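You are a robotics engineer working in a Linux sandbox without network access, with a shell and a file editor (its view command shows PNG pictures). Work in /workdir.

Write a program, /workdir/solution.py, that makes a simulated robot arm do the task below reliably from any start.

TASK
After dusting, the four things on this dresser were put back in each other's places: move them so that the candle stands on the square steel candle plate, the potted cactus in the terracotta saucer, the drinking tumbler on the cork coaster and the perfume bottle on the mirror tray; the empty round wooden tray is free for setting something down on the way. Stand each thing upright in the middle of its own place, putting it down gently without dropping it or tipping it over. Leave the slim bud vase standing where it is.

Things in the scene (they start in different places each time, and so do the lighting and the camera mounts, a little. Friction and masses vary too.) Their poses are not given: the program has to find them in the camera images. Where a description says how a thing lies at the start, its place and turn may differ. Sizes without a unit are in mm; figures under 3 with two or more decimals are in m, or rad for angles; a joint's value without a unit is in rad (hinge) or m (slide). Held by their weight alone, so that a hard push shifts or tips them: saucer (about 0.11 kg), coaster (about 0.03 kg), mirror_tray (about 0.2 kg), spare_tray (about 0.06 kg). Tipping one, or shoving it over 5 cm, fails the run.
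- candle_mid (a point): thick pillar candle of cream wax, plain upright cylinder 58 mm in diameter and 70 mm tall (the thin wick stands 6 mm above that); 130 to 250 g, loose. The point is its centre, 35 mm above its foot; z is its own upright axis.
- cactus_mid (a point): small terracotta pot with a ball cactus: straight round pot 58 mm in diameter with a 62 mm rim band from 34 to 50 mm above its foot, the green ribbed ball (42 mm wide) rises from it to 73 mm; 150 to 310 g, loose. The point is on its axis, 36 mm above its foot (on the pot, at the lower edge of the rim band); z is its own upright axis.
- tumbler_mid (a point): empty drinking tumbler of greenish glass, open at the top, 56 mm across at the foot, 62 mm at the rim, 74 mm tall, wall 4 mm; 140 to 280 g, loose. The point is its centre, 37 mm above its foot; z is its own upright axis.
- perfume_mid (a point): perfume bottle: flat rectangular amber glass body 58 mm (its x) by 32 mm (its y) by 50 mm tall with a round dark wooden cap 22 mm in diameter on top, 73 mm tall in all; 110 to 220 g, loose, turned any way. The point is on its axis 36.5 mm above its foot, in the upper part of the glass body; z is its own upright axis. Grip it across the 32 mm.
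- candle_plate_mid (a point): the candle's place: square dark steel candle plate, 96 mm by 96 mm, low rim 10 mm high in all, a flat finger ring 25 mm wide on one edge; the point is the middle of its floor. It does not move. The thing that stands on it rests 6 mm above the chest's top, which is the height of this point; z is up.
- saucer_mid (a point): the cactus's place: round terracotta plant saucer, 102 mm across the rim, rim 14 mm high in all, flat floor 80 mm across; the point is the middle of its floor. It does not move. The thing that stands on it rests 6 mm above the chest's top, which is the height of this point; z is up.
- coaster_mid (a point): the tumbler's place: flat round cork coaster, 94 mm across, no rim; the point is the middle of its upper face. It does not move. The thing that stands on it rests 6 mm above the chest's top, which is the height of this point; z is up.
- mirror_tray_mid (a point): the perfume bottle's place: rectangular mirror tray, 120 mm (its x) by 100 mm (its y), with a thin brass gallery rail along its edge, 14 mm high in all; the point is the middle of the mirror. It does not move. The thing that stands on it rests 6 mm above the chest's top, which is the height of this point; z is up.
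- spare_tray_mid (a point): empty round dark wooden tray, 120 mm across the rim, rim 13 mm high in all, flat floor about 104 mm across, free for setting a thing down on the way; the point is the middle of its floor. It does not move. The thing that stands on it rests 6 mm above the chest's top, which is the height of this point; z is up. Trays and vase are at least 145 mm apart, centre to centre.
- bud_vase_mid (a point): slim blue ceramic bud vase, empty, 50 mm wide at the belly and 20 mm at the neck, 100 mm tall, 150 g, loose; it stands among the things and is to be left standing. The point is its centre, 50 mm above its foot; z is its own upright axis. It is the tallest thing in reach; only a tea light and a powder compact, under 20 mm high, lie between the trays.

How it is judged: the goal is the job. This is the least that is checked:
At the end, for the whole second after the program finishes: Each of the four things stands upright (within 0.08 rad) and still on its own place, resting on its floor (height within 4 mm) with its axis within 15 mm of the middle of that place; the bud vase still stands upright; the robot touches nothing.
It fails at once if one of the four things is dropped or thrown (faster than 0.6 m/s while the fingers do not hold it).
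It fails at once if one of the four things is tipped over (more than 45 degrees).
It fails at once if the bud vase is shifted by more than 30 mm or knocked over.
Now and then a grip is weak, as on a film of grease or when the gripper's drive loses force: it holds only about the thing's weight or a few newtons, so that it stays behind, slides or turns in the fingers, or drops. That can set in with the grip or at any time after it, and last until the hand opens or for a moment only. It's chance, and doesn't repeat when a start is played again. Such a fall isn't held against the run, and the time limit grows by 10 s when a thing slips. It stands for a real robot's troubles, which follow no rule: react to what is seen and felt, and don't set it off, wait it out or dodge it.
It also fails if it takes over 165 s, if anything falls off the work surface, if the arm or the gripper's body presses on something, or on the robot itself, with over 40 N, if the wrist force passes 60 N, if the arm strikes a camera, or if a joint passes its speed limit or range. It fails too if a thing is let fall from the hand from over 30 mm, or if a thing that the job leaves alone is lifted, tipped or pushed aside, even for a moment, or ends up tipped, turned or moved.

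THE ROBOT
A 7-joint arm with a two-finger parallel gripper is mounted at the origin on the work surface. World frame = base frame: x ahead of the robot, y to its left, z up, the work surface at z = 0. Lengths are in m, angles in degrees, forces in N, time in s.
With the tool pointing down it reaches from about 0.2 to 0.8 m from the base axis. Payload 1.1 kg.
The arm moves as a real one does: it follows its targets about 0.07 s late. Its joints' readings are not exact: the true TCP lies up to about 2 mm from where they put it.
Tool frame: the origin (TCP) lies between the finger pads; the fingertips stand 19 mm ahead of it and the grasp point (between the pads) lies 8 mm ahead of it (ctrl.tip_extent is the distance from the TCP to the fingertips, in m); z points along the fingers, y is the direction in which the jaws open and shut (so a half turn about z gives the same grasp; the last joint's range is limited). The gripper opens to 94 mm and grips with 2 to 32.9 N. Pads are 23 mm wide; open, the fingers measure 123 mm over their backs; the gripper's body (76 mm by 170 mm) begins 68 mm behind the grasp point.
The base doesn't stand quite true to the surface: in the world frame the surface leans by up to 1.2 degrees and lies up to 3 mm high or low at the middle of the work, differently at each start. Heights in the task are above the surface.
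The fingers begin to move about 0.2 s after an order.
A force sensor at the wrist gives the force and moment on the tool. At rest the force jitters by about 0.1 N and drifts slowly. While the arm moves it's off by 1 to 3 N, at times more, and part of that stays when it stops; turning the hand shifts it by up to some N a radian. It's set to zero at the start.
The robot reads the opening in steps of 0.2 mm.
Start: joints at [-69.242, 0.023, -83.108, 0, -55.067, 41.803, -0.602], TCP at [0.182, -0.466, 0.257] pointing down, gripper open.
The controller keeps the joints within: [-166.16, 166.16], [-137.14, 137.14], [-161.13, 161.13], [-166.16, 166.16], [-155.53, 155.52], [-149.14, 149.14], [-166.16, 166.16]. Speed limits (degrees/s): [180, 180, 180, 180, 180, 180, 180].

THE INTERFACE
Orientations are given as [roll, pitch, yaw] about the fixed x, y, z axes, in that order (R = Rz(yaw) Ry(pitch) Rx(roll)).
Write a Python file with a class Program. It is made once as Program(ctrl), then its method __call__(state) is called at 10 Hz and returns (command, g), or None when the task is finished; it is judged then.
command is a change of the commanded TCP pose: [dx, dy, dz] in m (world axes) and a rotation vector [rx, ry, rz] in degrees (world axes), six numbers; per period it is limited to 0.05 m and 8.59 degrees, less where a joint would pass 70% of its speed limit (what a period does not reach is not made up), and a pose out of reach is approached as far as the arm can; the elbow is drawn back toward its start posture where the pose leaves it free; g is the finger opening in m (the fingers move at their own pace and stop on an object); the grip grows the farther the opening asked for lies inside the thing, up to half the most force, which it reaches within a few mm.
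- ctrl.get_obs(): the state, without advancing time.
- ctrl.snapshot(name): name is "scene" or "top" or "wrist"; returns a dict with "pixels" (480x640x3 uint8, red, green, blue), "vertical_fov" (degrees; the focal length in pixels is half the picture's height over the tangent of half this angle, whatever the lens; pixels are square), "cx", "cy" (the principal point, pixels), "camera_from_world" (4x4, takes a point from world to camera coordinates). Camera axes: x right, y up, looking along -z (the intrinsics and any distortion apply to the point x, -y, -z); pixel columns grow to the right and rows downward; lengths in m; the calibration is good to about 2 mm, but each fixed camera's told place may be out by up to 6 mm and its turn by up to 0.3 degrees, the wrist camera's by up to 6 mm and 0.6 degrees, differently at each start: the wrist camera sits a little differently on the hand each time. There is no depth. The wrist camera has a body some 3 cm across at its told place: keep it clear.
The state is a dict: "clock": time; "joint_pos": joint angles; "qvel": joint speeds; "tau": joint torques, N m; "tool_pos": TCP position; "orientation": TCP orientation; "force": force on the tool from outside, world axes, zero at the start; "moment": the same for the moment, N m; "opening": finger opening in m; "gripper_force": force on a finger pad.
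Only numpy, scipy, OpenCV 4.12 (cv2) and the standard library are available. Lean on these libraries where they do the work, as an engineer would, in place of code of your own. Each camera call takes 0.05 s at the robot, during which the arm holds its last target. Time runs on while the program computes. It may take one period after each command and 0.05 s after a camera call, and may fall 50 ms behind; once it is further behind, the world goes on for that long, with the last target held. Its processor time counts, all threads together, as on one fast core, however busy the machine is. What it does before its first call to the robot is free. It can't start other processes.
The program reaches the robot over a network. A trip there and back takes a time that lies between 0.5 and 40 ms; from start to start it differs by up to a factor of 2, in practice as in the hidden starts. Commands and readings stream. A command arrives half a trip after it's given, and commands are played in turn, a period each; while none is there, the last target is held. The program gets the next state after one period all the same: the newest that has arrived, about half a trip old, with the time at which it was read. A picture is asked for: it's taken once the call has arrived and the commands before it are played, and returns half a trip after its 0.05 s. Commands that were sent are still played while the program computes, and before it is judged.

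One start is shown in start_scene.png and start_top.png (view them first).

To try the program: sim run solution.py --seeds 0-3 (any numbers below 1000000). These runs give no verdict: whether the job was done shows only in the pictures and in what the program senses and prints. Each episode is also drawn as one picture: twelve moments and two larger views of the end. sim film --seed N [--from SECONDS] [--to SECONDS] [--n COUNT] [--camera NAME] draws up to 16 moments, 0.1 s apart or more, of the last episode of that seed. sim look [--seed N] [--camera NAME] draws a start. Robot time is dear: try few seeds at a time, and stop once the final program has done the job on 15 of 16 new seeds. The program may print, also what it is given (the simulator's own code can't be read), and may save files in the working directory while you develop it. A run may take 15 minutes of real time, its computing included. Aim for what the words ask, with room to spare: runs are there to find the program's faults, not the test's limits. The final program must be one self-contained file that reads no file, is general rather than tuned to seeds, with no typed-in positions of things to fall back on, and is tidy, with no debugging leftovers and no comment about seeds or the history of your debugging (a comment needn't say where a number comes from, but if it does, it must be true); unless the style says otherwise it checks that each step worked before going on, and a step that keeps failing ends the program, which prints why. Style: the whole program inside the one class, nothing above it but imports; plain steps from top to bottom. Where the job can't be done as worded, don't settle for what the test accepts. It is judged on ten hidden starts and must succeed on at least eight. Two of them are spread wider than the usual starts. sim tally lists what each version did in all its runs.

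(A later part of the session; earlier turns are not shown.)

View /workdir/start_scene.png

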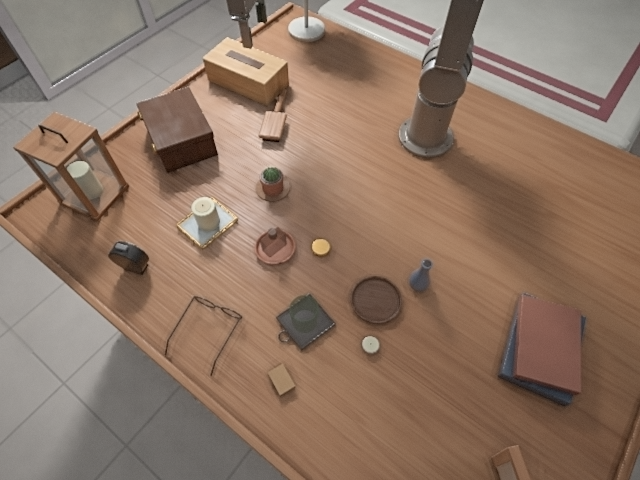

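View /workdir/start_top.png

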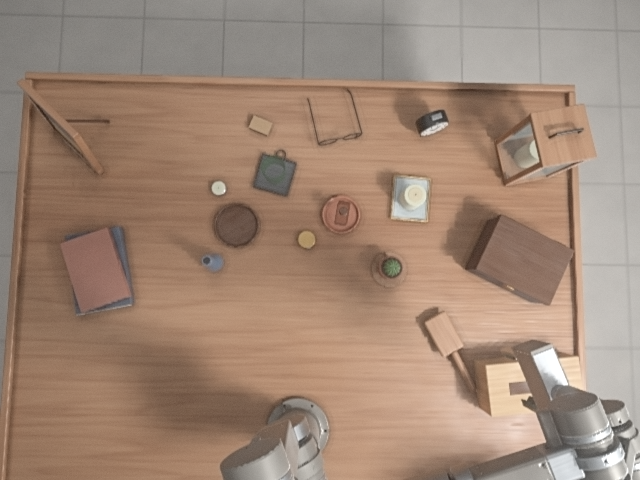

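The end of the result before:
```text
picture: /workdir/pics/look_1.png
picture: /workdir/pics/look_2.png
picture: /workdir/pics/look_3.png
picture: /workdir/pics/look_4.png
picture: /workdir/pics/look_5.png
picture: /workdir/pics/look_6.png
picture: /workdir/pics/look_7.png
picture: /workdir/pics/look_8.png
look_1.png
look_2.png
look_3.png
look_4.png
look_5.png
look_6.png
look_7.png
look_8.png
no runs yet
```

```bash
cd /workdir; python3 -c "
import cv2,numpy as np
im=[cv2.imread(f'pics/look_{i}.png') for i in range(1,9)]
print([i.shape for i in im])
cv2.imwrite('m.png',np.vstack([np.hstack(im[0:3]),np.hstack(im[3:6])]))
cv2.imwrite('m2.png',np.hstack(im[6:8]))
"
```

View /workdir/m.png

View /workdir/m2.png

```text
[(480, 640, 3), (480, 640, 3), (480, 640, 3), (480, 640, 3), (480, 640, 3), (480, 640, 3), (480, 640, 3), (480, 640, 3)]
```

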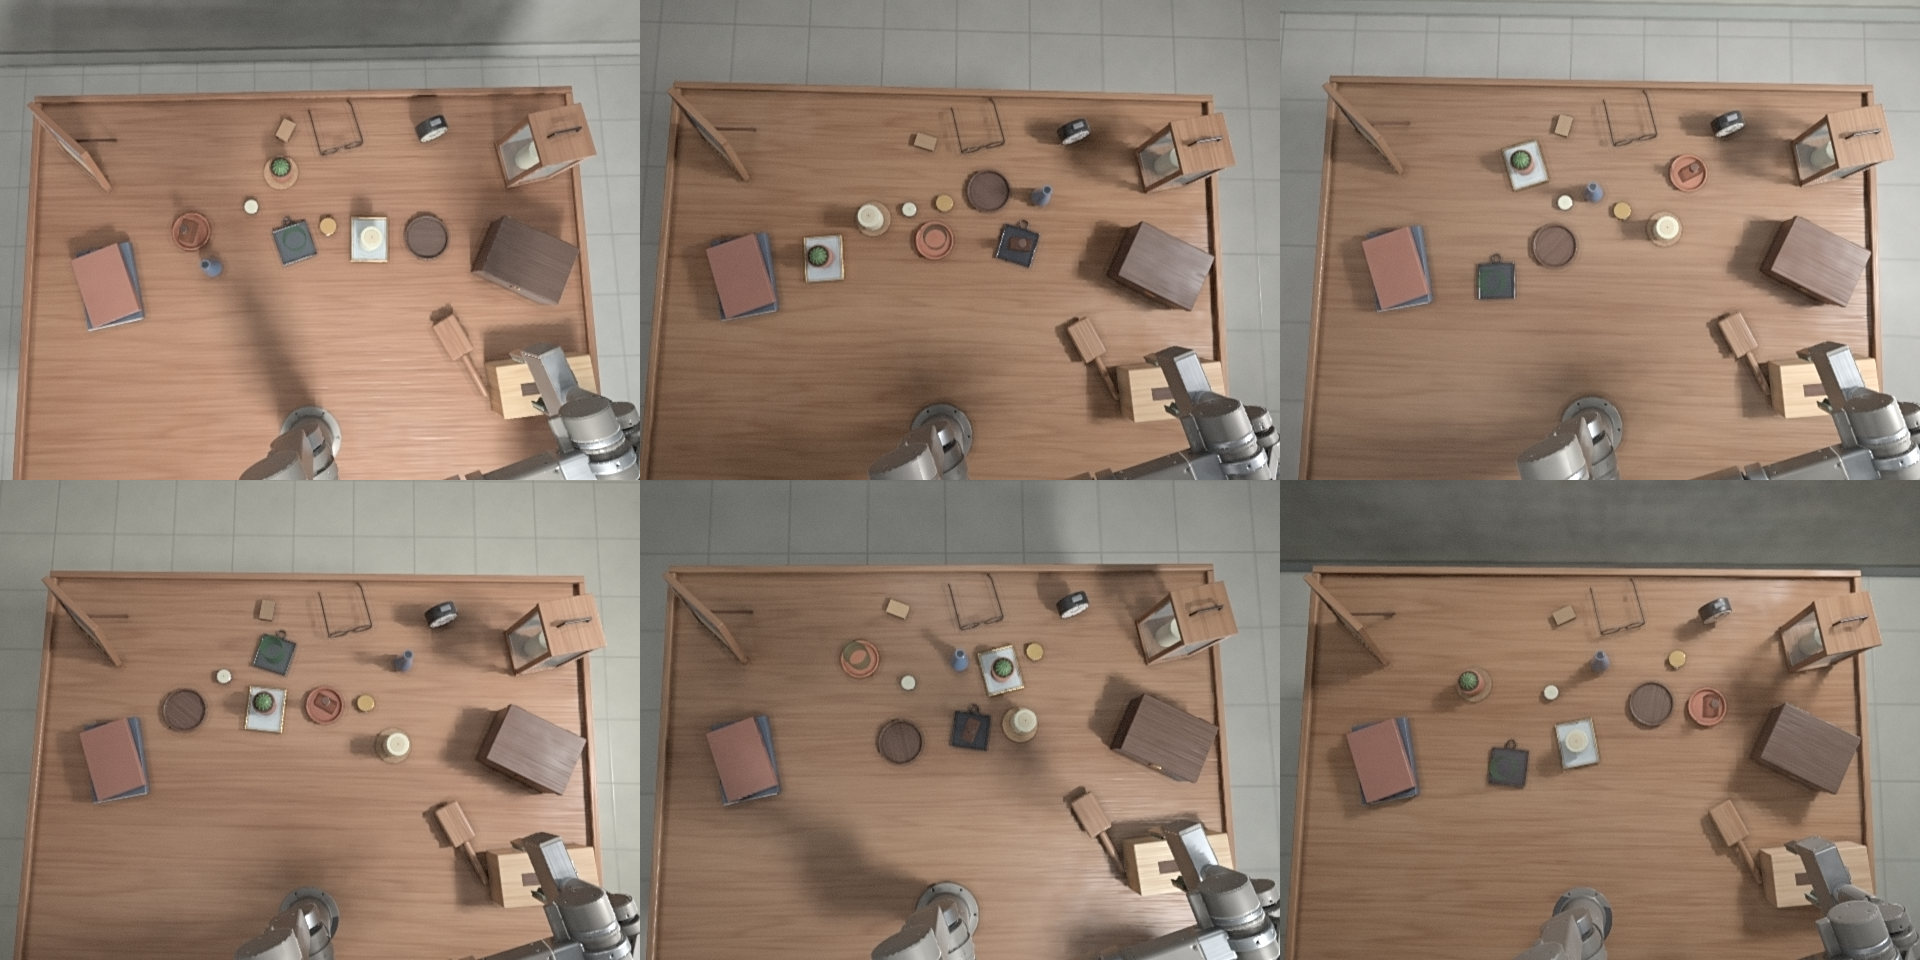

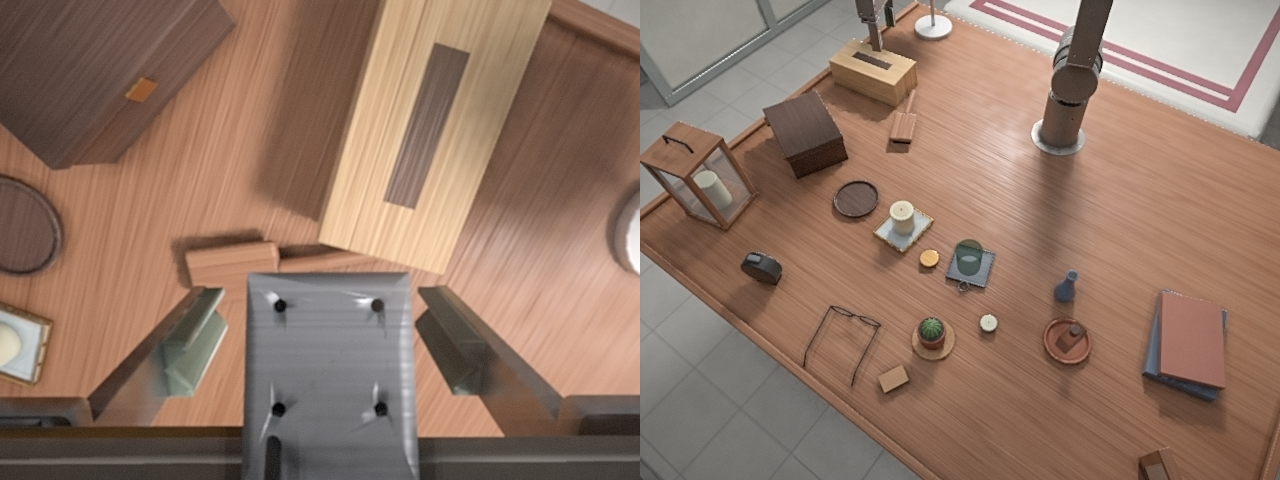

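```bash
cd /workdir; mkdir -p data; cat > probe.py <<'E'
import numpy as np, pickle, time, os
from scipy.spatial.transform import Rotation as Ro
class Program:
    def __init__(s,ctrl):
        s.c=ctrl; s.g=s.run(); s.log=[]
    def __call__(s,st):
        s.st=st
        return next(s.g,None)
    def snap(s,n):
        d=s.c.snapshot(n); d=dict(d); d['st']=s.c.get_obs(); d['name']=n; s.log.append(d); return d
    def move(s,p,yaw,n):
        R=Ro.from_euler('xyz',[180,0,yaw],degrees=True)
        dp=np.array(p)-s.p; dr=(R*s.R.inv()).as_rotvec(degrees=True)
        u=np.diff((1-np.cos(np.linspace(0,np.pi,n+1)))/2)
        for k in u: yield np.r_[dp*k,dr*k],0.094
        s.p=np.array(p);s.R=R
        for k in range(5):
            yield np.zeros(6),0.094
            print(np.round(s.st['tool_pos'],4),np.round(s.st['orientation'],2),np.round(s.st['force'],2))
        print(np.round(s.st['joint_pos'],1))
    def run(s):
        np.set_printoptions(precision=4,suppress=True)
        print(s.st, s.c.tip_extent, [a for a in dir(s.c) if a[0]!='_'])
        s.p=np.array(s.st['tool_pos']); s.R=Ro.from_euler('xyz',s.st['orientation'],degrees=True)
        for n in ['top','scene','wrist']:
            d=s.snap(n); print(n,{k:v for k,v in d.items() if k not in('pixels','st')}); W=np.linalg.inv(d['camera_from_world']);print(W)
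        print('cam in tool', s.R.inv().apply(W[:3,3]-s.p), s.R.inv().as_matrix()@W[:3,:3])
        y0=s.st['orientation'][2]
        yield from s.move([0.36,-0.2,0.28],y0+40,15); s.snap('wrist')
        yield from s.move([0.42,0.0,0.28],y0+70,12); s.snap('wrist');s.snap('top')
        yield from s.move([0.42,0.0,0.18],y0+70,8); s.snap('wrist');s.snap('scene')
        pickle.dump(s.log,open('data/probe.pkl','wb'))
E
sim run probe.py --seeds 1
```

```text
seed 1: ran (6.79 s)
  peaks (forces smoothed over 0.04 s; joint_speed as a share of its limit): {'wrist_N': 0.95, 'joint_speed': 0.24}
  printed:
    {'clock': 0.0, 'joint_pos': array([-69.2424,   0.0563, -83.1658,   0.0039, -55.0795,  41.8038,
            -0.6019]), 'qvel': array([-0.1147, -0.0089,  0.1403,  0.108 ,  0.0636,  0.0711,  0.0512]), 'tau': array([  0.2378, -20.2128,  20.5633,  -0.3687,   1.3737,  -0.0071,
             0.0077]), 'tool_pos': array([ 0.182 , -0.4653,  0.2567]), 'orientation': array([179.995 ,  -0.1053, 111.36  ]), 'force': array([0., 0., 0.]), 'moment': array([ 0.0038, -0.0086,  0.0025]), 'gripper_force': 0.0, 'opening': 0.09405} 0.019 ['PlanningError', 'get_obs', 'snapshot', 'tip_extent']
    top {'vertical_fov': 54.446589310231296, 'cx': 315.5136098847802, 'cy': 240.14185658323382, 'camera_from_world': array([[-0.0201, -0.9998, -0.0018, -0.0054],
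           [ 0.9941, -0.0202,  0.1063, -0.5027],
           [-0.1063,  0.0003,  0.9943, -1.2052],
           [ 0.    ,  0.    ,  0.    ,  1.    ]]), 'name': 'top'}
    [[-0.0201  0.9941 -0.1063  0.3716]
     [-0.9998 -0.0202  0.0003 -0.0151]
     [-0.0018  0.1063  0.9943  1.2518]
     [ 0.      0.      0.      1.    ]]
    scene {'vertical_fov': 56.86153287475243, 'cx': 320.78167937599534, 'cy': 241.78509551270193, 'camera_from_world': array([[-0.5694,  0.822 ,  0.0139,  0.2824],
           [-0.6924, -0.4886,  0.5309,  0.3106],
           [ 0.4432,  0.2927,  0.8473, -1.2948],
           [ 0.    ,  0.    ,  0.    ,  1.    ]]), 'name': 'scene'}
    [[-0.5694 -0.6924  0.4432  0.9497]
     [ 0.822  -0.4886  0.2927  0.2985]
     [ 0.0139  0.5309  0.8473  0.9283]
     [ 0.      0.      0.      1.    ]]
    wrist {'vertical_fov': 71.18968407964712, 'cx': 316.8782042100493, 'cy': 242.17371737053966, 'camera_from_world': array([[-0.9313, -0.3643, -0.0003,  0.0058],
           [ 0.3511, -0.8973, -0.2674, -0.4468],
           [ 0.0972, -0.2491,  0.9636, -0.5295],
           [ 0.    ,  0.    ,  0.    ,  1.    ]]), 'name': 'wrist'}
    [[-0.9313  0.3511  0.0972  0.2138]
     [-0.3643 -0.8973 -0.2491 -0.5307]
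     [-0.0003 -0.2674  0.9636  0.3907]
     [ 0.      0.      0.      1.    ]]
    cam in tool [-0.0723  0.0058 -0.1342] [[-0.0001 -0.9641 -0.2656]
     [-1.      0.0002 -0.0002]
     [ 0.0002  0.2656 -0.9641]]
    [ 0.3595 -0.1996  0.2814] [-180.      0.31  151.46] [0.09 0.92 0.13]
    [ 0.3599 -0.1998  0.2822] [-180.      0.38  151.44] [-0.09  0.78  0.21]
    [ 0.3601 -0.2     0.2818] [-180.      0.29  151.43] [0.1  0.66 0.16]
    [ 0.3602 -0.2     0.2812] [180.     0.2  151.42] [ 0.47  0.86 -0.05]
    [ 0.3603 -0.2001  0.281 ] [180.     0.15 151.42] [ 0.23  0.76 -0.28]
    [-29.8 -14.3 -92.5   0.  -61.5  40.1  -1.2]
    [0.419  0.     0.2806] [ 179.99   -0.03 -178.65] [ 0.47  1.54 -0.69]
    [0.4194 0.     0.2807] [ 180.      0.01 -178.63] [ 1.03  1.41 -0.61]
    [0.4196 0.     0.2808] [ 180.      0.06 -178.61] [ 0.88  1.48 -0.4 ]
    [0.4198 0.     0.2809] [ 180.      0.09 -178.6 ] [ 0.6   1.56 -0.54]
    [0.4199 0.     0.281 ] [ 180.      0.11 -178.6 ] [ 0.56  1.5  -0.6 ]
    [ -0.7 -13.  -91.5   0.  -61.   40.4  -2.1]
    [0.4201 0.     0.1809] [ 180.      0.06 -178.59] [ 0.25  0.58 -0.29]
    [0.4204 0.     0.1809] [ 180.      0.1  -178.59] [0.38 0.76 0.15]
    [0.4204 0.     0.1809] [ 180.      0.1  -178.59] [0.36 0.94 0.02]
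    [0.4204 0.     0.1809] [ 180.      0.11 -178.59] [0.36 1.04 0.12]
    [0.4204 0.     0.1809] [-180.      0.1  -178.59] [0.45 0.99 0.24]
    [  -0.7  -11.7 -102.6    0.   -57.3   31.7   -2.1]
seed 1 drawn, picture: /workdir/pics/film_1_1.png
1 run
```

```bash
cd /workdir; python3 -c "
import cv2,numpy as np,pickle
L=pickle.load(open('data/probe.pkl','rb'))
im=[d['pixels'][:,:,::-1] for d in L[3:]]
cv2.imwrite('m.png',np.vstack([np.hstack(im[0:3]),np.hstack(im[3:5]+im[:1])]))
"
```

View /workdir/m.png

View /workdir/pics/film_1_1.png

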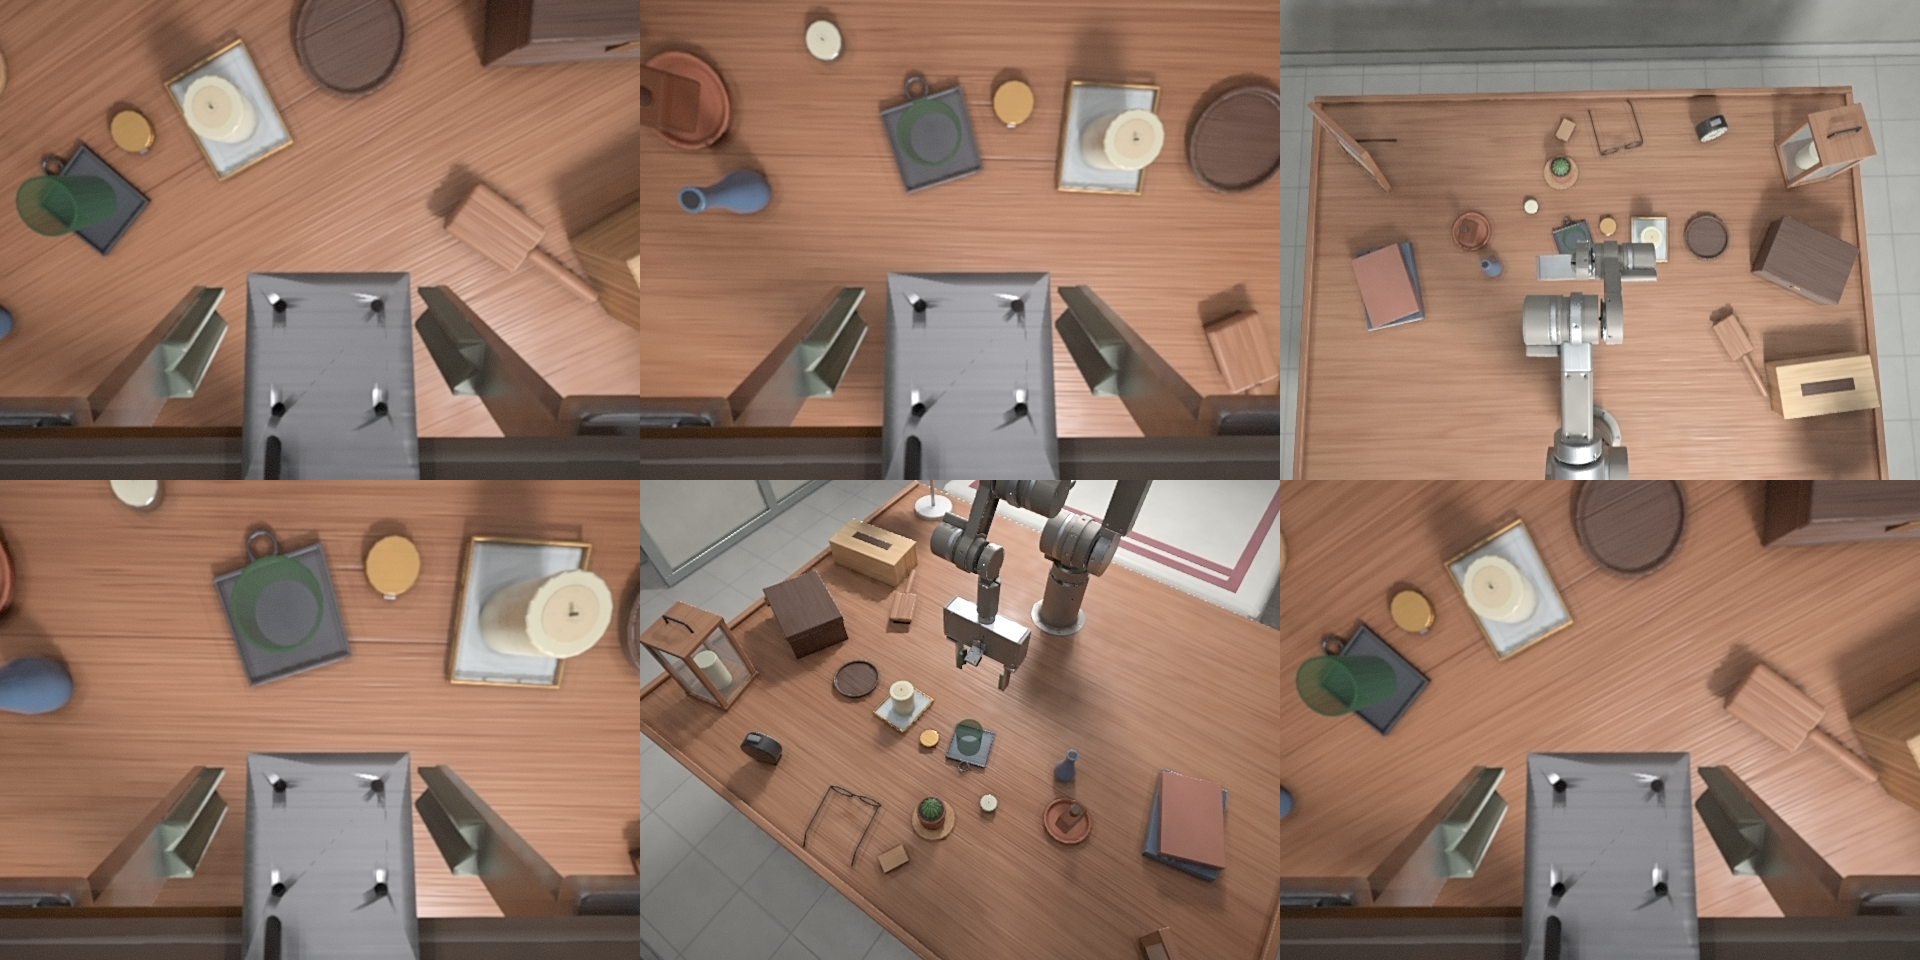

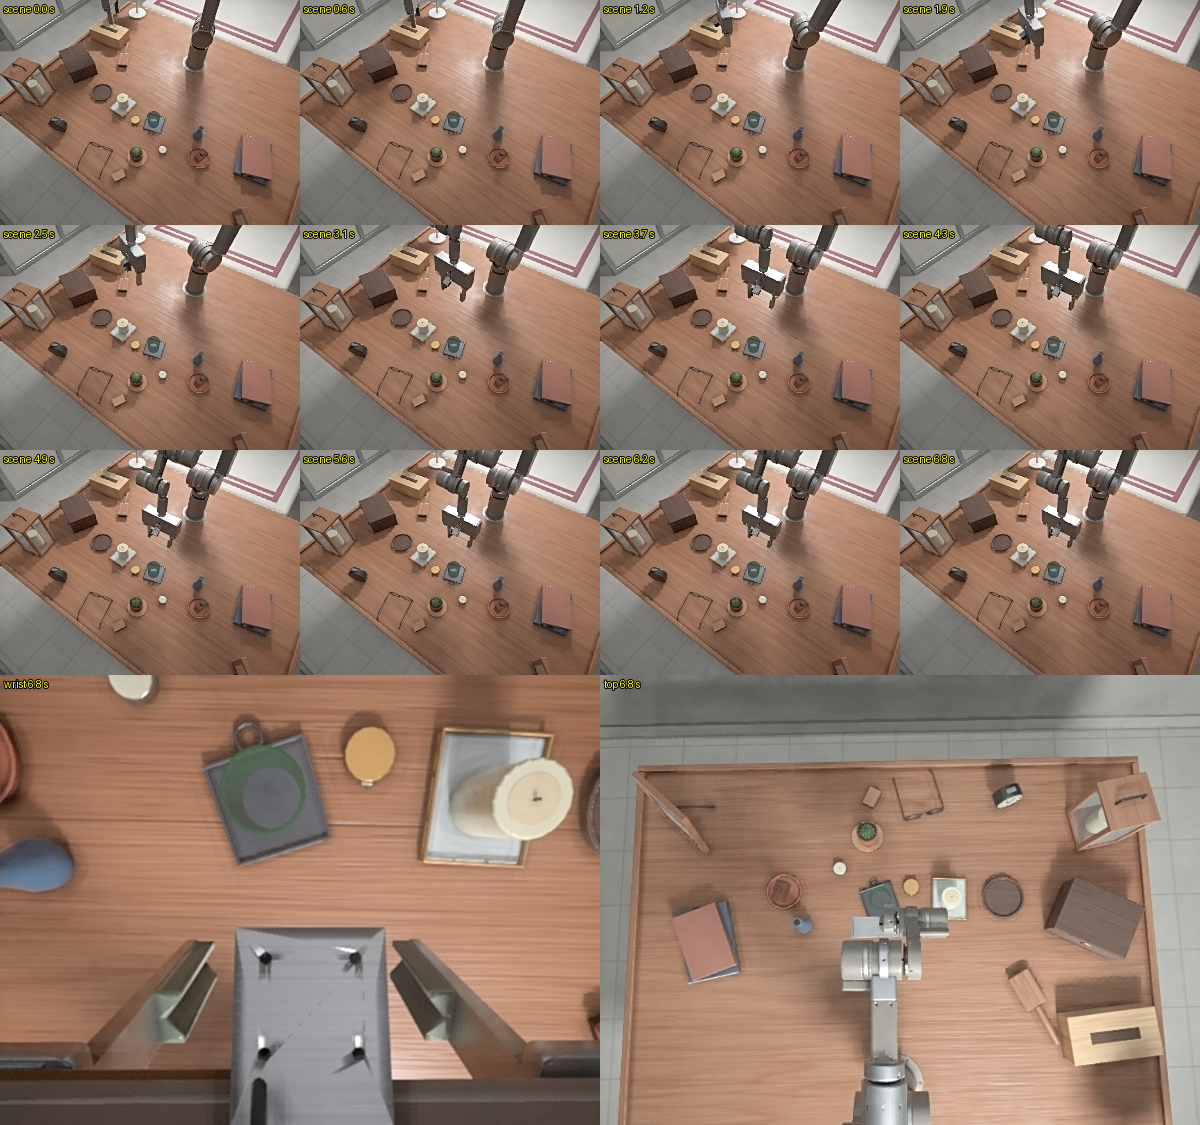

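```bash
cd /workdir; cat > grab.py <<'E'
import numpy as np, pickle, glob
class Program:
    def __init__(s,ctrl): s.c=ctrl
    def __call__(s,st):
        L={n:dict(s.c.snapshot(n)) for n in ['top','scene','wrist']}
        L['st']=st
        import hashlib
        h=hashlib.md5(L['top']['camera_from_world'].tobytes()).hexdigest()[:6]
        pickle.dump(L,open(f'data/g_{h}.pkl','wb')); print(h)
        return None
E
time sim run grab.py --seeds 0-23 > grab.log; tail -8 grab.log; python3 - <<'E'
import re,os
t=open('/workdir/grab.log').read()
for s,h in re.findall(r'seed (\d+): ran.*?printed:\s+(\w{6})',t,re.S): os.rename(f'/workdir/data/g_{h}.pkl',f'/workdir/data/s{int(s):03d}.pkl')
E
ls data
```

```text
  peaks (forces smoothed over 0.04 s; joint_speed as a share of its limit): {'wrist_N': 0.01, 'joint_speed': 0.0}
  printed:
    fb7d7b
seed 23: ran (1.47 s)
  peaks (forces smoothed over 0.04 s; joint_speed as a share of its limit): {'wrist_N': 0.02, 'joint_speed': 0.0}
  printed:
    d09c70
24 run
probe.pkl
s000.pkl
s001.pkl
s002.pkl
s003.pkl
s004.pkl
s005.pkl
s006.pkl
s007.pkl
s008.pkl
s009.pkl
s010.pkl
s011.pkl
s012.pkl
s013.pkl
s014.pkl
s015.pkl
s016.pkl
s017.pkl
s018.pkl
s019.pkl
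s020.pkl
s021.pkl
s022.pkl
s023.pkl

real	0m18.221s
user	0m0.032s
sys	0m0.006s
```

```bash
cd /workdir; cat > dev.py <<'E'
import numpy as np,cv2,pickle,glob
def proj(d,P):
    T=np.array(d['camera_from_world']); q=P@T[:3,:3].T+T[:3,3]; f=240/np.tan(np.radians(d['vertical_fov'])/2)
    return np.stack([d['cx']+f*q[...,0]/-q[...,2],d['cy']-f*q[...,1]/-q[...,2]],-1)
def rect(d,z=0.006,res=0.002,x=(0.25,0.8),y=(-0.45,0.45)):
    X,Y=np.meshgrid(np.arange(x[1],x[0],-res),np.arange(y[1],y[0],-res),indexing='ij')
    uv=proj(d,np.stack([X,Y,0*X+z],-1)).astype(np.float32)
    return cv2.remap(d['pixels'],uv[...,0],uv[...,1],cv2.INTER_CUBIC)
def sheet(ims,n,fn='m.png'):
    ims=list(ims)
    while len(ims)%n: ims.append(ims[0]*0)
    cv2.imwrite(fn,np.vstack([np.hstack(ims[i:i+n]) for i in range(0,len(ims),n)])[:,:,::-1])
S=lambda i:pickle.load(open(f'data/s{i:03d}.pkl','rb'))
E
python3 -c "
from dev import *
sheet([rect(S(i)['top']) for i in range(24)],4)
sheet([rect(S(i)['scene']) for i in range(24)],4,'m2.png')
for i in range(8):
  d=S(i);print(np.round(d['st']['tool_pos'],3),[ (round(d[n]['vertical_fov'],1),np.round(np.linalg.inv(d[n]['camera_from_world'])[:3,3],3)) for n in ('top','scene','wrist')])
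"
```

View /workdir/m.png

View /workdir/m2.png

```text
[ 0.182 -0.465  0.257] [(54.4, array([ 0.369, -0.041,  1.231])), (56.9, array([0.932, 0.308, 0.981])), (71.2, array([ 0.214, -0.531,  0.391]))]
[ 0.182 -0.465  0.257] [(54.4, array([ 0.372, -0.015,  1.252])), (56.9, array([0.95 , 0.299, 0.928])), (71.2, array([ 0.214, -0.531,  0.391]))]
[ 0.182 -0.465  0.257] [(54.4, array([ 0.358, -0.017,  1.254])), (56.9, array([0.947, 0.312, 0.966])), (71.2, array([ 0.214, -0.531,  0.391]))]
[ 0.182 -0.465  0.257] [(54.4, array([ 0.35 , -0.024,  1.251])), (56.9, array([0.931, 0.304, 0.97 ])), (71.2, array([ 0.214, -0.531,  0.391]))]
[ 0.182 -0.465  0.257] [(54.4, array([ 0.367, -0.025,  1.258])), (56.9, array([0.959, 0.338, 0.958])), (71.2, array([ 0.214, -0.531,  0.391]))]
[ 0.182 -0.465  0.257] [(54.4, array([ 0.361, -0.026,  1.24 ])), (56.9, array([0.938, 0.29 , 0.965])), (71.2, array([ 0.214, -0.531,  0.391]))]
[ 0.182 -0.465  0.257] [(54.4, array([ 0.406, -0.035,  1.247])), (56.9, array([0.947, 0.31 , 0.964])), (71.2, array([ 0.214, -0.531,  0.391]))]
[ 0.182 -0.465  0.257] [(54.4, array([ 0.336, -0.046,  1.233])), (56.9, array([0.917, 0.286, 0.946])), (71.2, array([ 0.214, -0.531,  0.391]))]
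```

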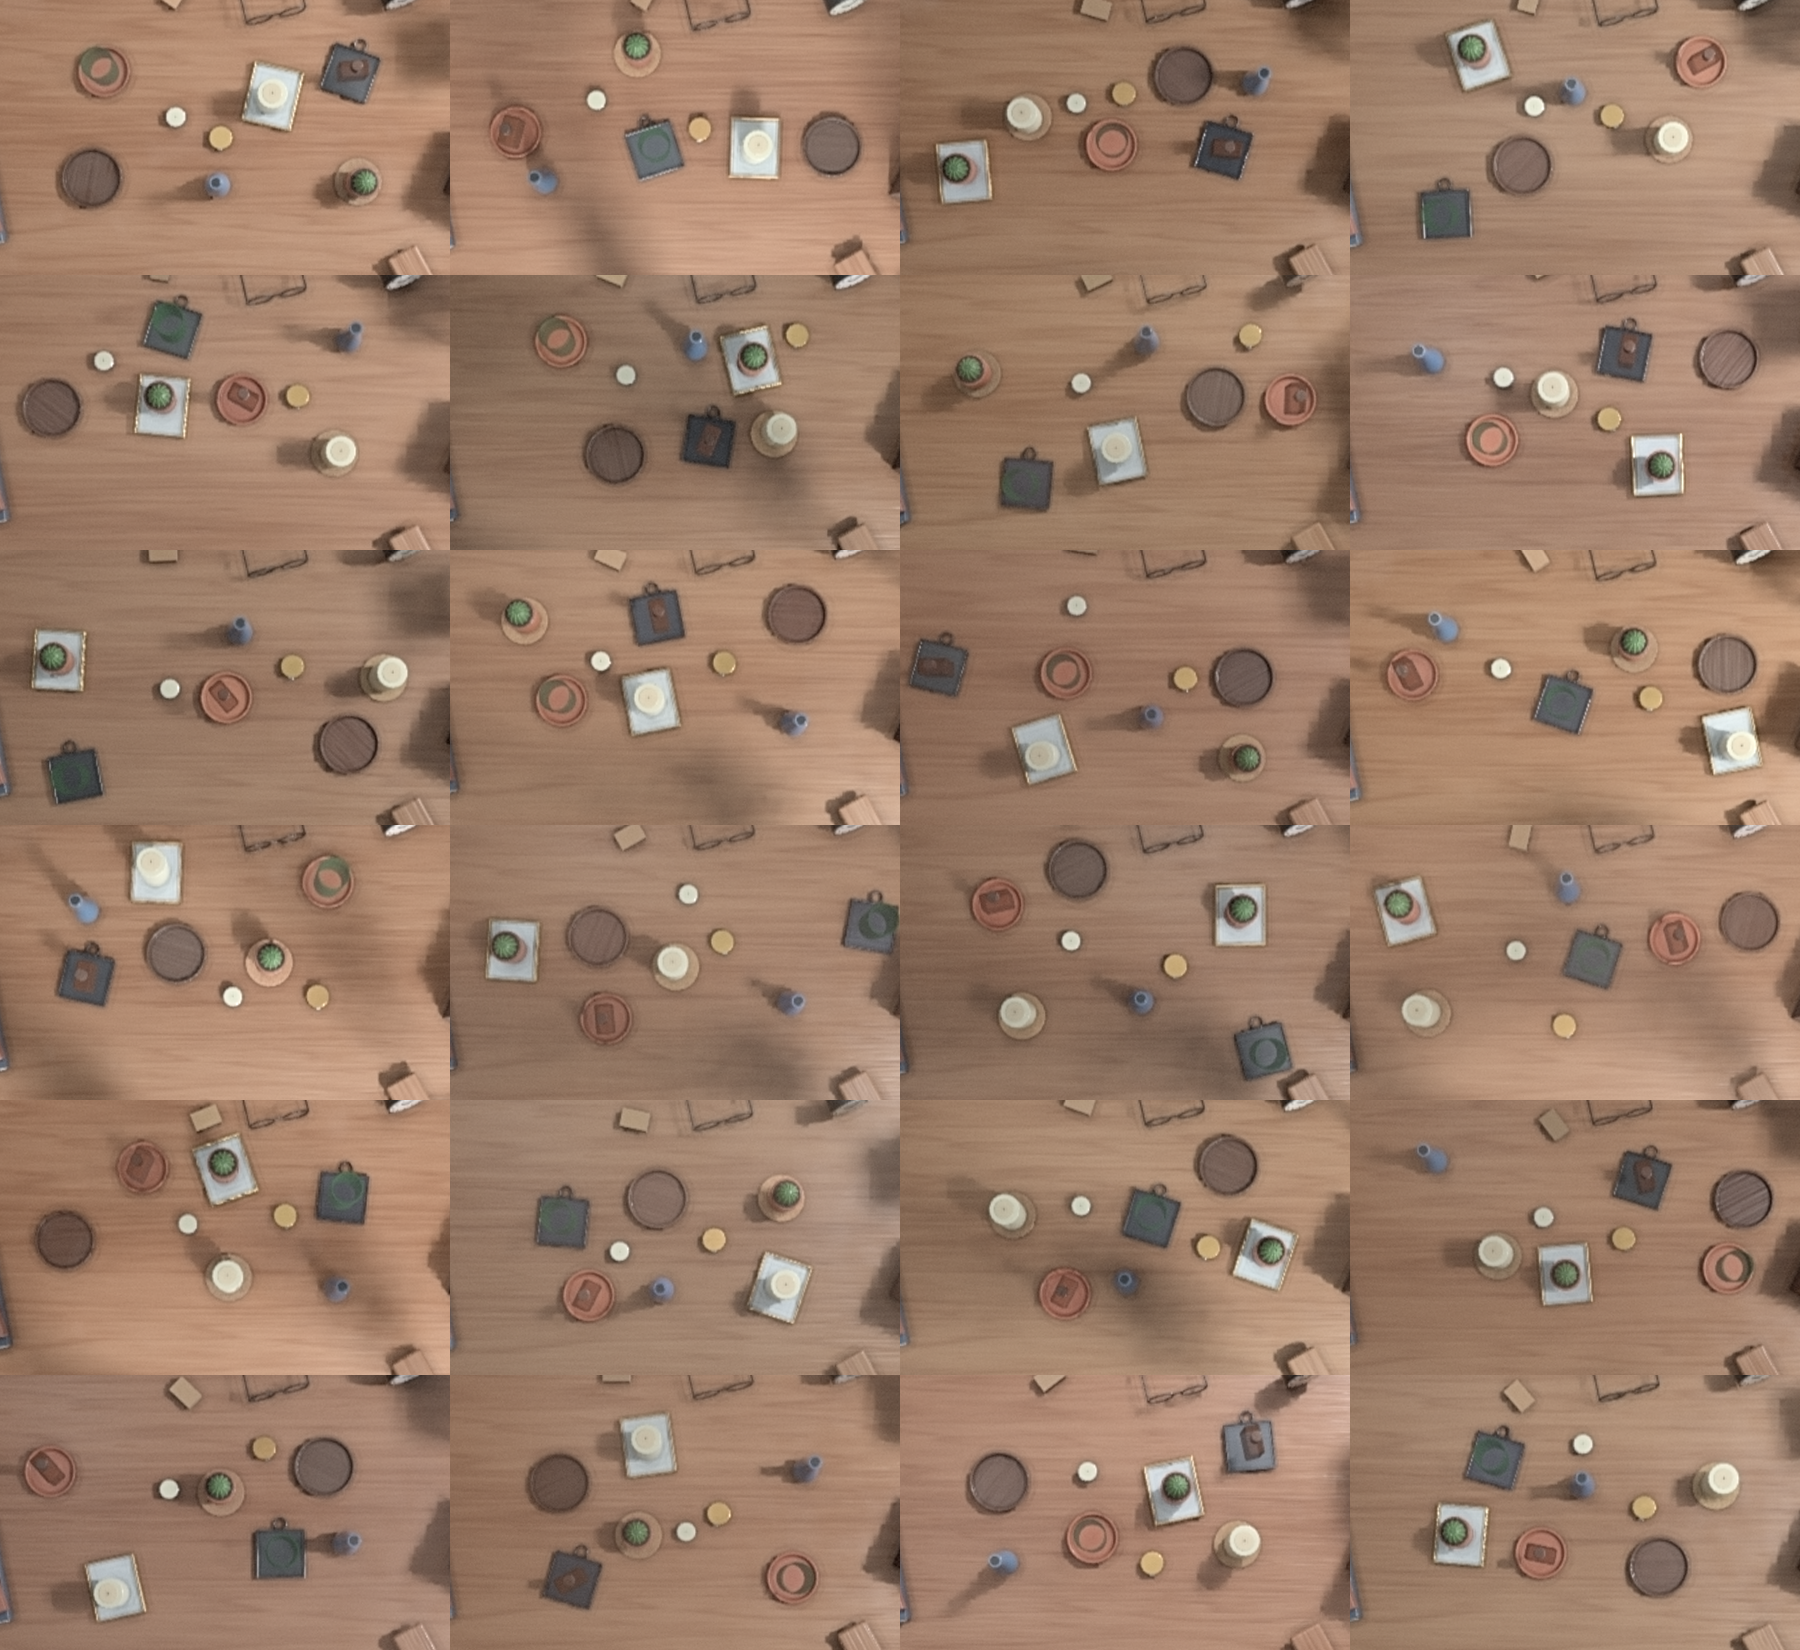

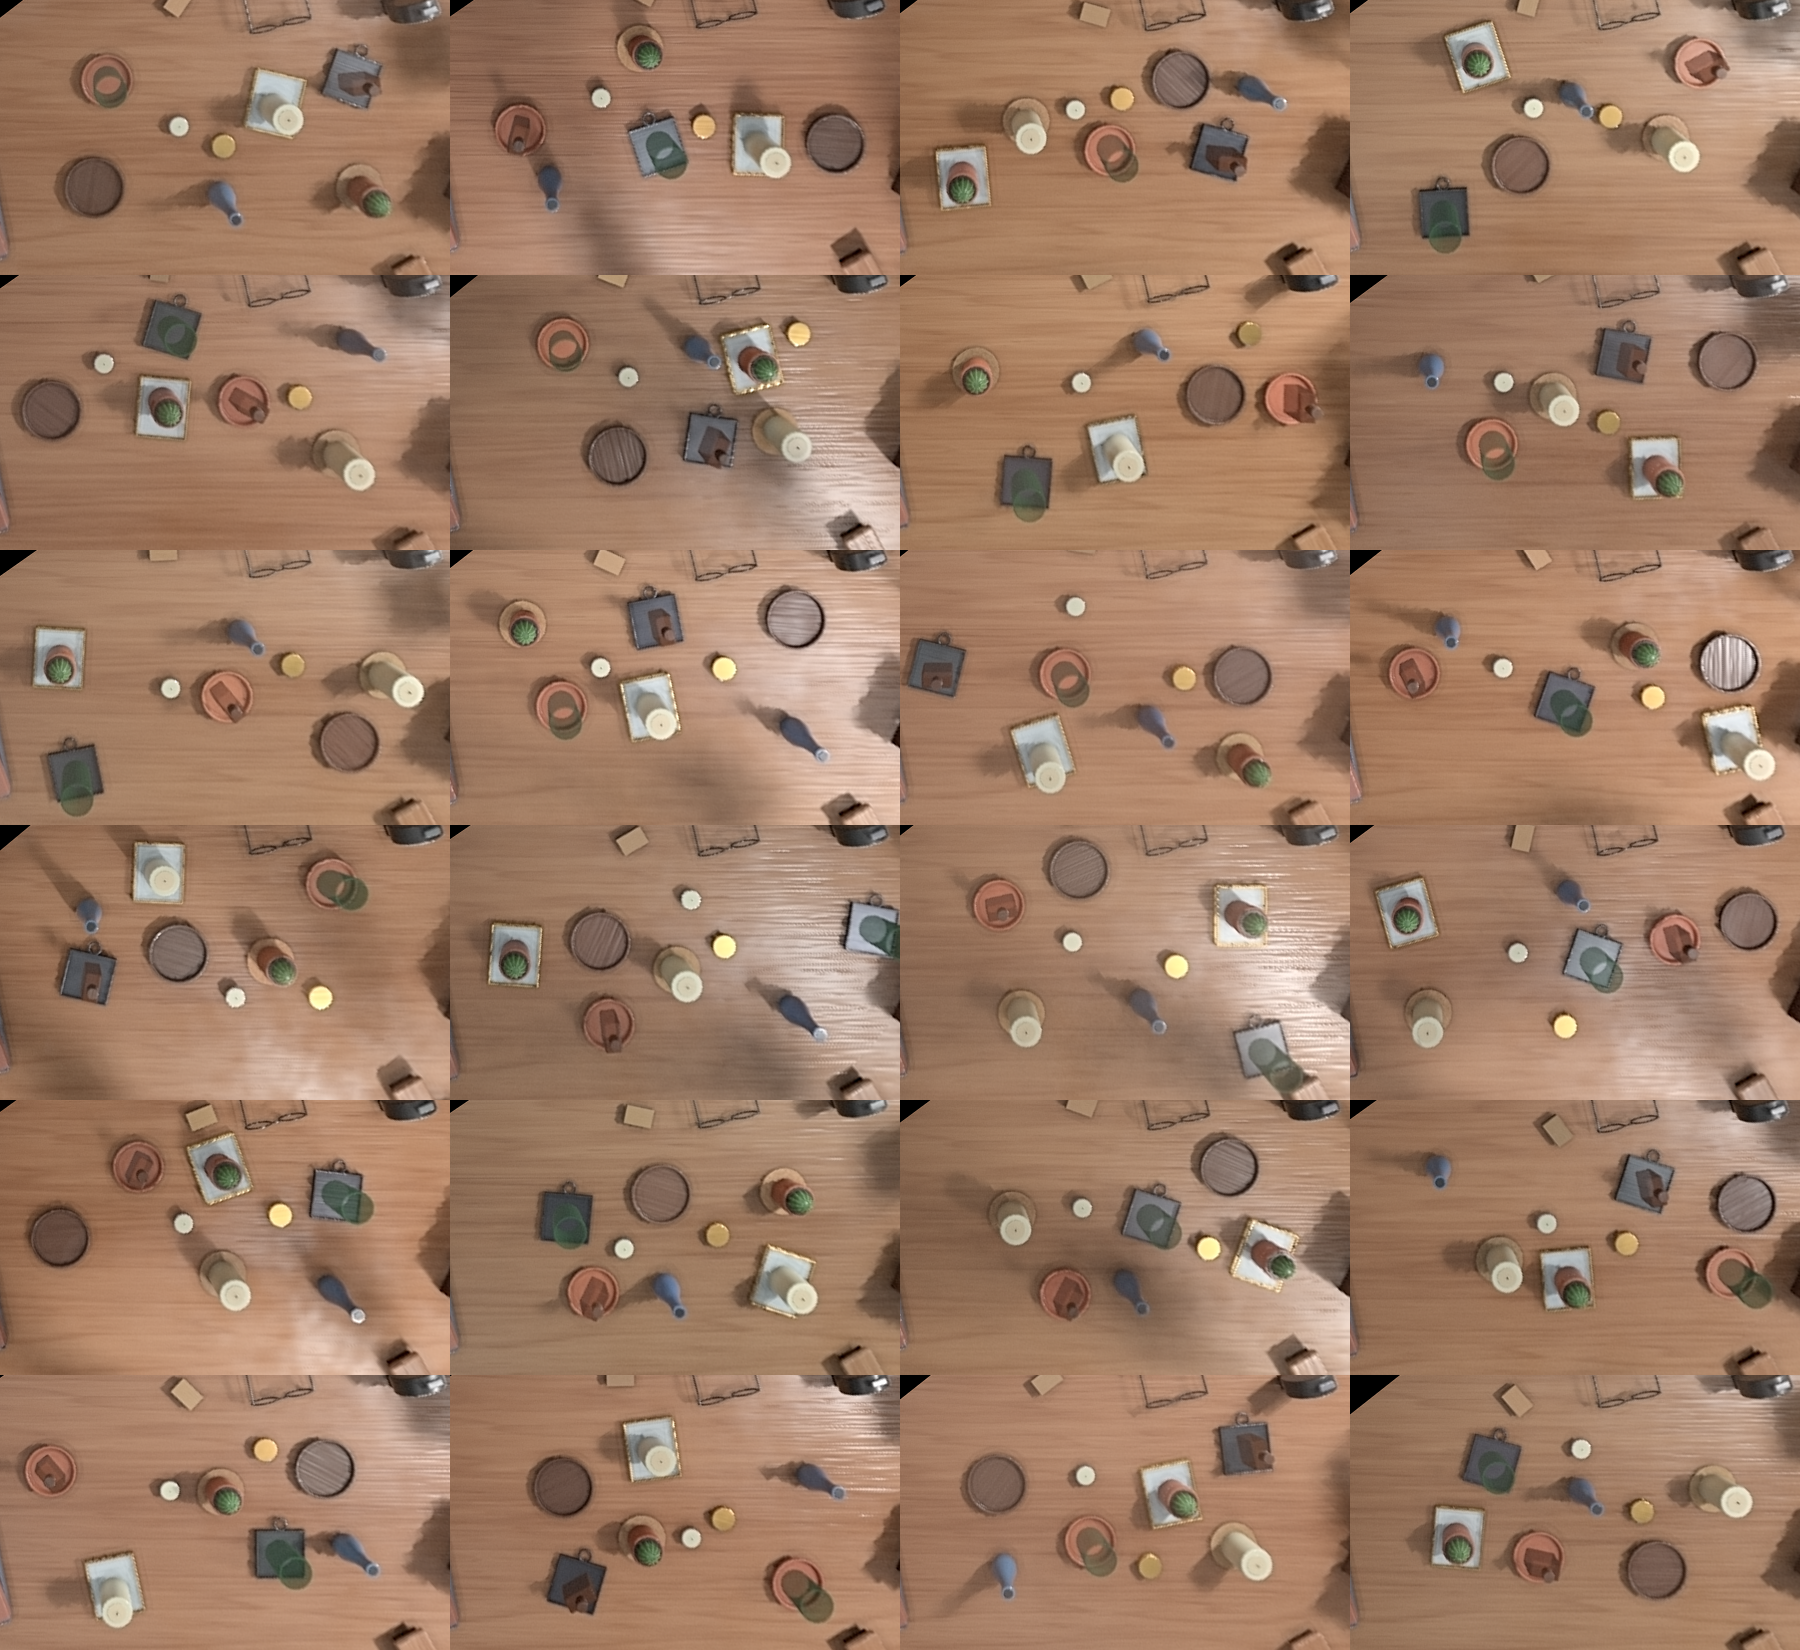

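```bash
cd /workdir; cat > det.py <<'E'
from dev import *
import time
SH={'plate':(0.096,0.096,0.010),'saucer':(0.102,None,0.014),'coaster':(0.094,None,0.006),'mirror':(0.120,0.100,0.014),'spare':(0.120,None,0.013),
'candle':(0.058,None,0.076),'cactus':(0.062,None,0.056),'tumbler':(0.062,None,0.080),'perfume':(0.058,0.032,0.056),'vase':(0.05,None,0.03)}
def edges(img,soft):
    L=cv2.GaussianBlur(np.log(img.astype(np.float32)+8),(0,0),0.8)
    C=np.dstack([L.mean(2),3*(L[...,0]-L[...,1]),3*(L[...,1]-L[...,2])])
    gx=cv2.Sobel(C,-1,1,0,scale=1/8);gy=cv2.Sobel(C,-1,0,1,scale=1/8)
    a=(gx*gx).sum(2);b=(gy*gy).sum(2);c=(gx*gy).sum(2);n=a+b+soft**2
    return (a-b)/n,2*c/n
def kern(l,w,yaw,res):
    n=int(np.hypot(l,w or 0)/2/res)+3
    v,u=np.mgrid[-n:n+1,-n:n+1]*res
    if w is None:
        d=np.hypot(u,v)-l/2; ang=np.arctan2(v,u)
    else:
        p=u*np.cos(yaw)+v*np.sin(yaw);q=-u*np.sin(yaw)+v*np.cos(yaw)
        d=np.maximum(abs(p)-l/2,abs(q)-w/2); ang=yaw+np.where(abs(p)-l/2>abs(q)-w/2,0,np.pi/2)
    k=np.maximum(0,1-abs(d)/res);k/=k.sum()
    return (k*np.cos(2*ang)).astype(np.float32),(k*np.sin(2*ang)).astype(np.float32),d
if __name__=='__main__':
  res=0.0025;ims=[];cols={}
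  for i in range(24):
    d=S(i)['top'];out=None
    t=time.time()
    for name in ['mirror','plate','spare','saucer','coaster']:
        l,w,z=SH[name]
        img=rect(d,z,res,(0.2,0.85),(-0.52,0.52));A,B=edges(img,0.04)
        if out is None: out=img.copy();free=np.ones(A.shape,np.uint8)
        yaws=[0] if w is None else np.radians(np.arange(0,90 if l==w else 180,7.5))
        sc=np.array([cv2.filter2D(A,-1,k[0])+cv2.filter2D(B,-1,k[1]) for k in (kern(l,w,y,res) for y in yaws)])
        j,r,c=np.unravel_index((sc*free).argmax(),sc.shape);best=sc[j,r,c]
        cv2.circle(free,(int(c),int(r)),int(0.11/res),0,-1)
        second=(sc*free).max()
        cv2.putText(out,f'{name[:3]} {best:.2f}/{second:.2f}',(int(c)-40,int(r)-25),0,0.4,(255,255,0));cv2.circle(out,(int(c),int(r)),2,(255,0,0),-1)
        D=kern(l,w,yaws[j],res)[2];n=len(D)//2
        L=np.log(img.astype(np.float32)+8);tab=np.median(L.reshape(-1,3),0)
        try:
            p=L[r-n:r+n+1,c-n:c+n+1][(D<-0.003)&(D>-0.015)].mean(0)-tab
            cols.setdefault(name,[]).append([p.mean(),p[0]-p[1],p[1]-p[2]])
        except Exception as e: print(e)
    ims.append(out)
  print(time.time()-t)
  sheet(ims,4)
  for k,v in cols.items(): print(k,np.round(np.percentile(v,[0,10,50,90,100],axis=0).T,2).tolist())
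E
python3 det.py
```

View /workdir/m.png

```text
0.4583122730255127
mirror [[0.19, 0.2, 0.26, 0.35, 0.4], [-0.24, -0.23, -0.2, -0.19, -0.18], [-0.16, -0.15, -0.13, -0.11, -0.11]]
plate [[-0.73, -0.51, -0.42, -0.26, -0.13], [-0.29, -0.27, -0.22, -0.18, -0.13], [-0.25, -0.2, -0.17, -0.14, -0.12]]
spare [[-0.55, -0.48, -0.35, -0.28, -0.26], [-0.06, -0.04, -0.01, 0.01, 0.02], [-0.09, -0.08, -0.05, -0.04, -0.03]]
saucer [[-0.31, -0.25, -0.16, -0.1, -0.06], [-0.01, 0.06, 0.11, 0.14, 0.16], [-0.04, -0.03, -0.01, 0.01, 0.02]]
coaster [[-0.2, -0.1, 0.06, 0.15, 0.19], [-0.1, -0.1, -0.08, -0.04, -0.03], [-0.05, -0.02, -0.0, 0.01, 0.02]]
```

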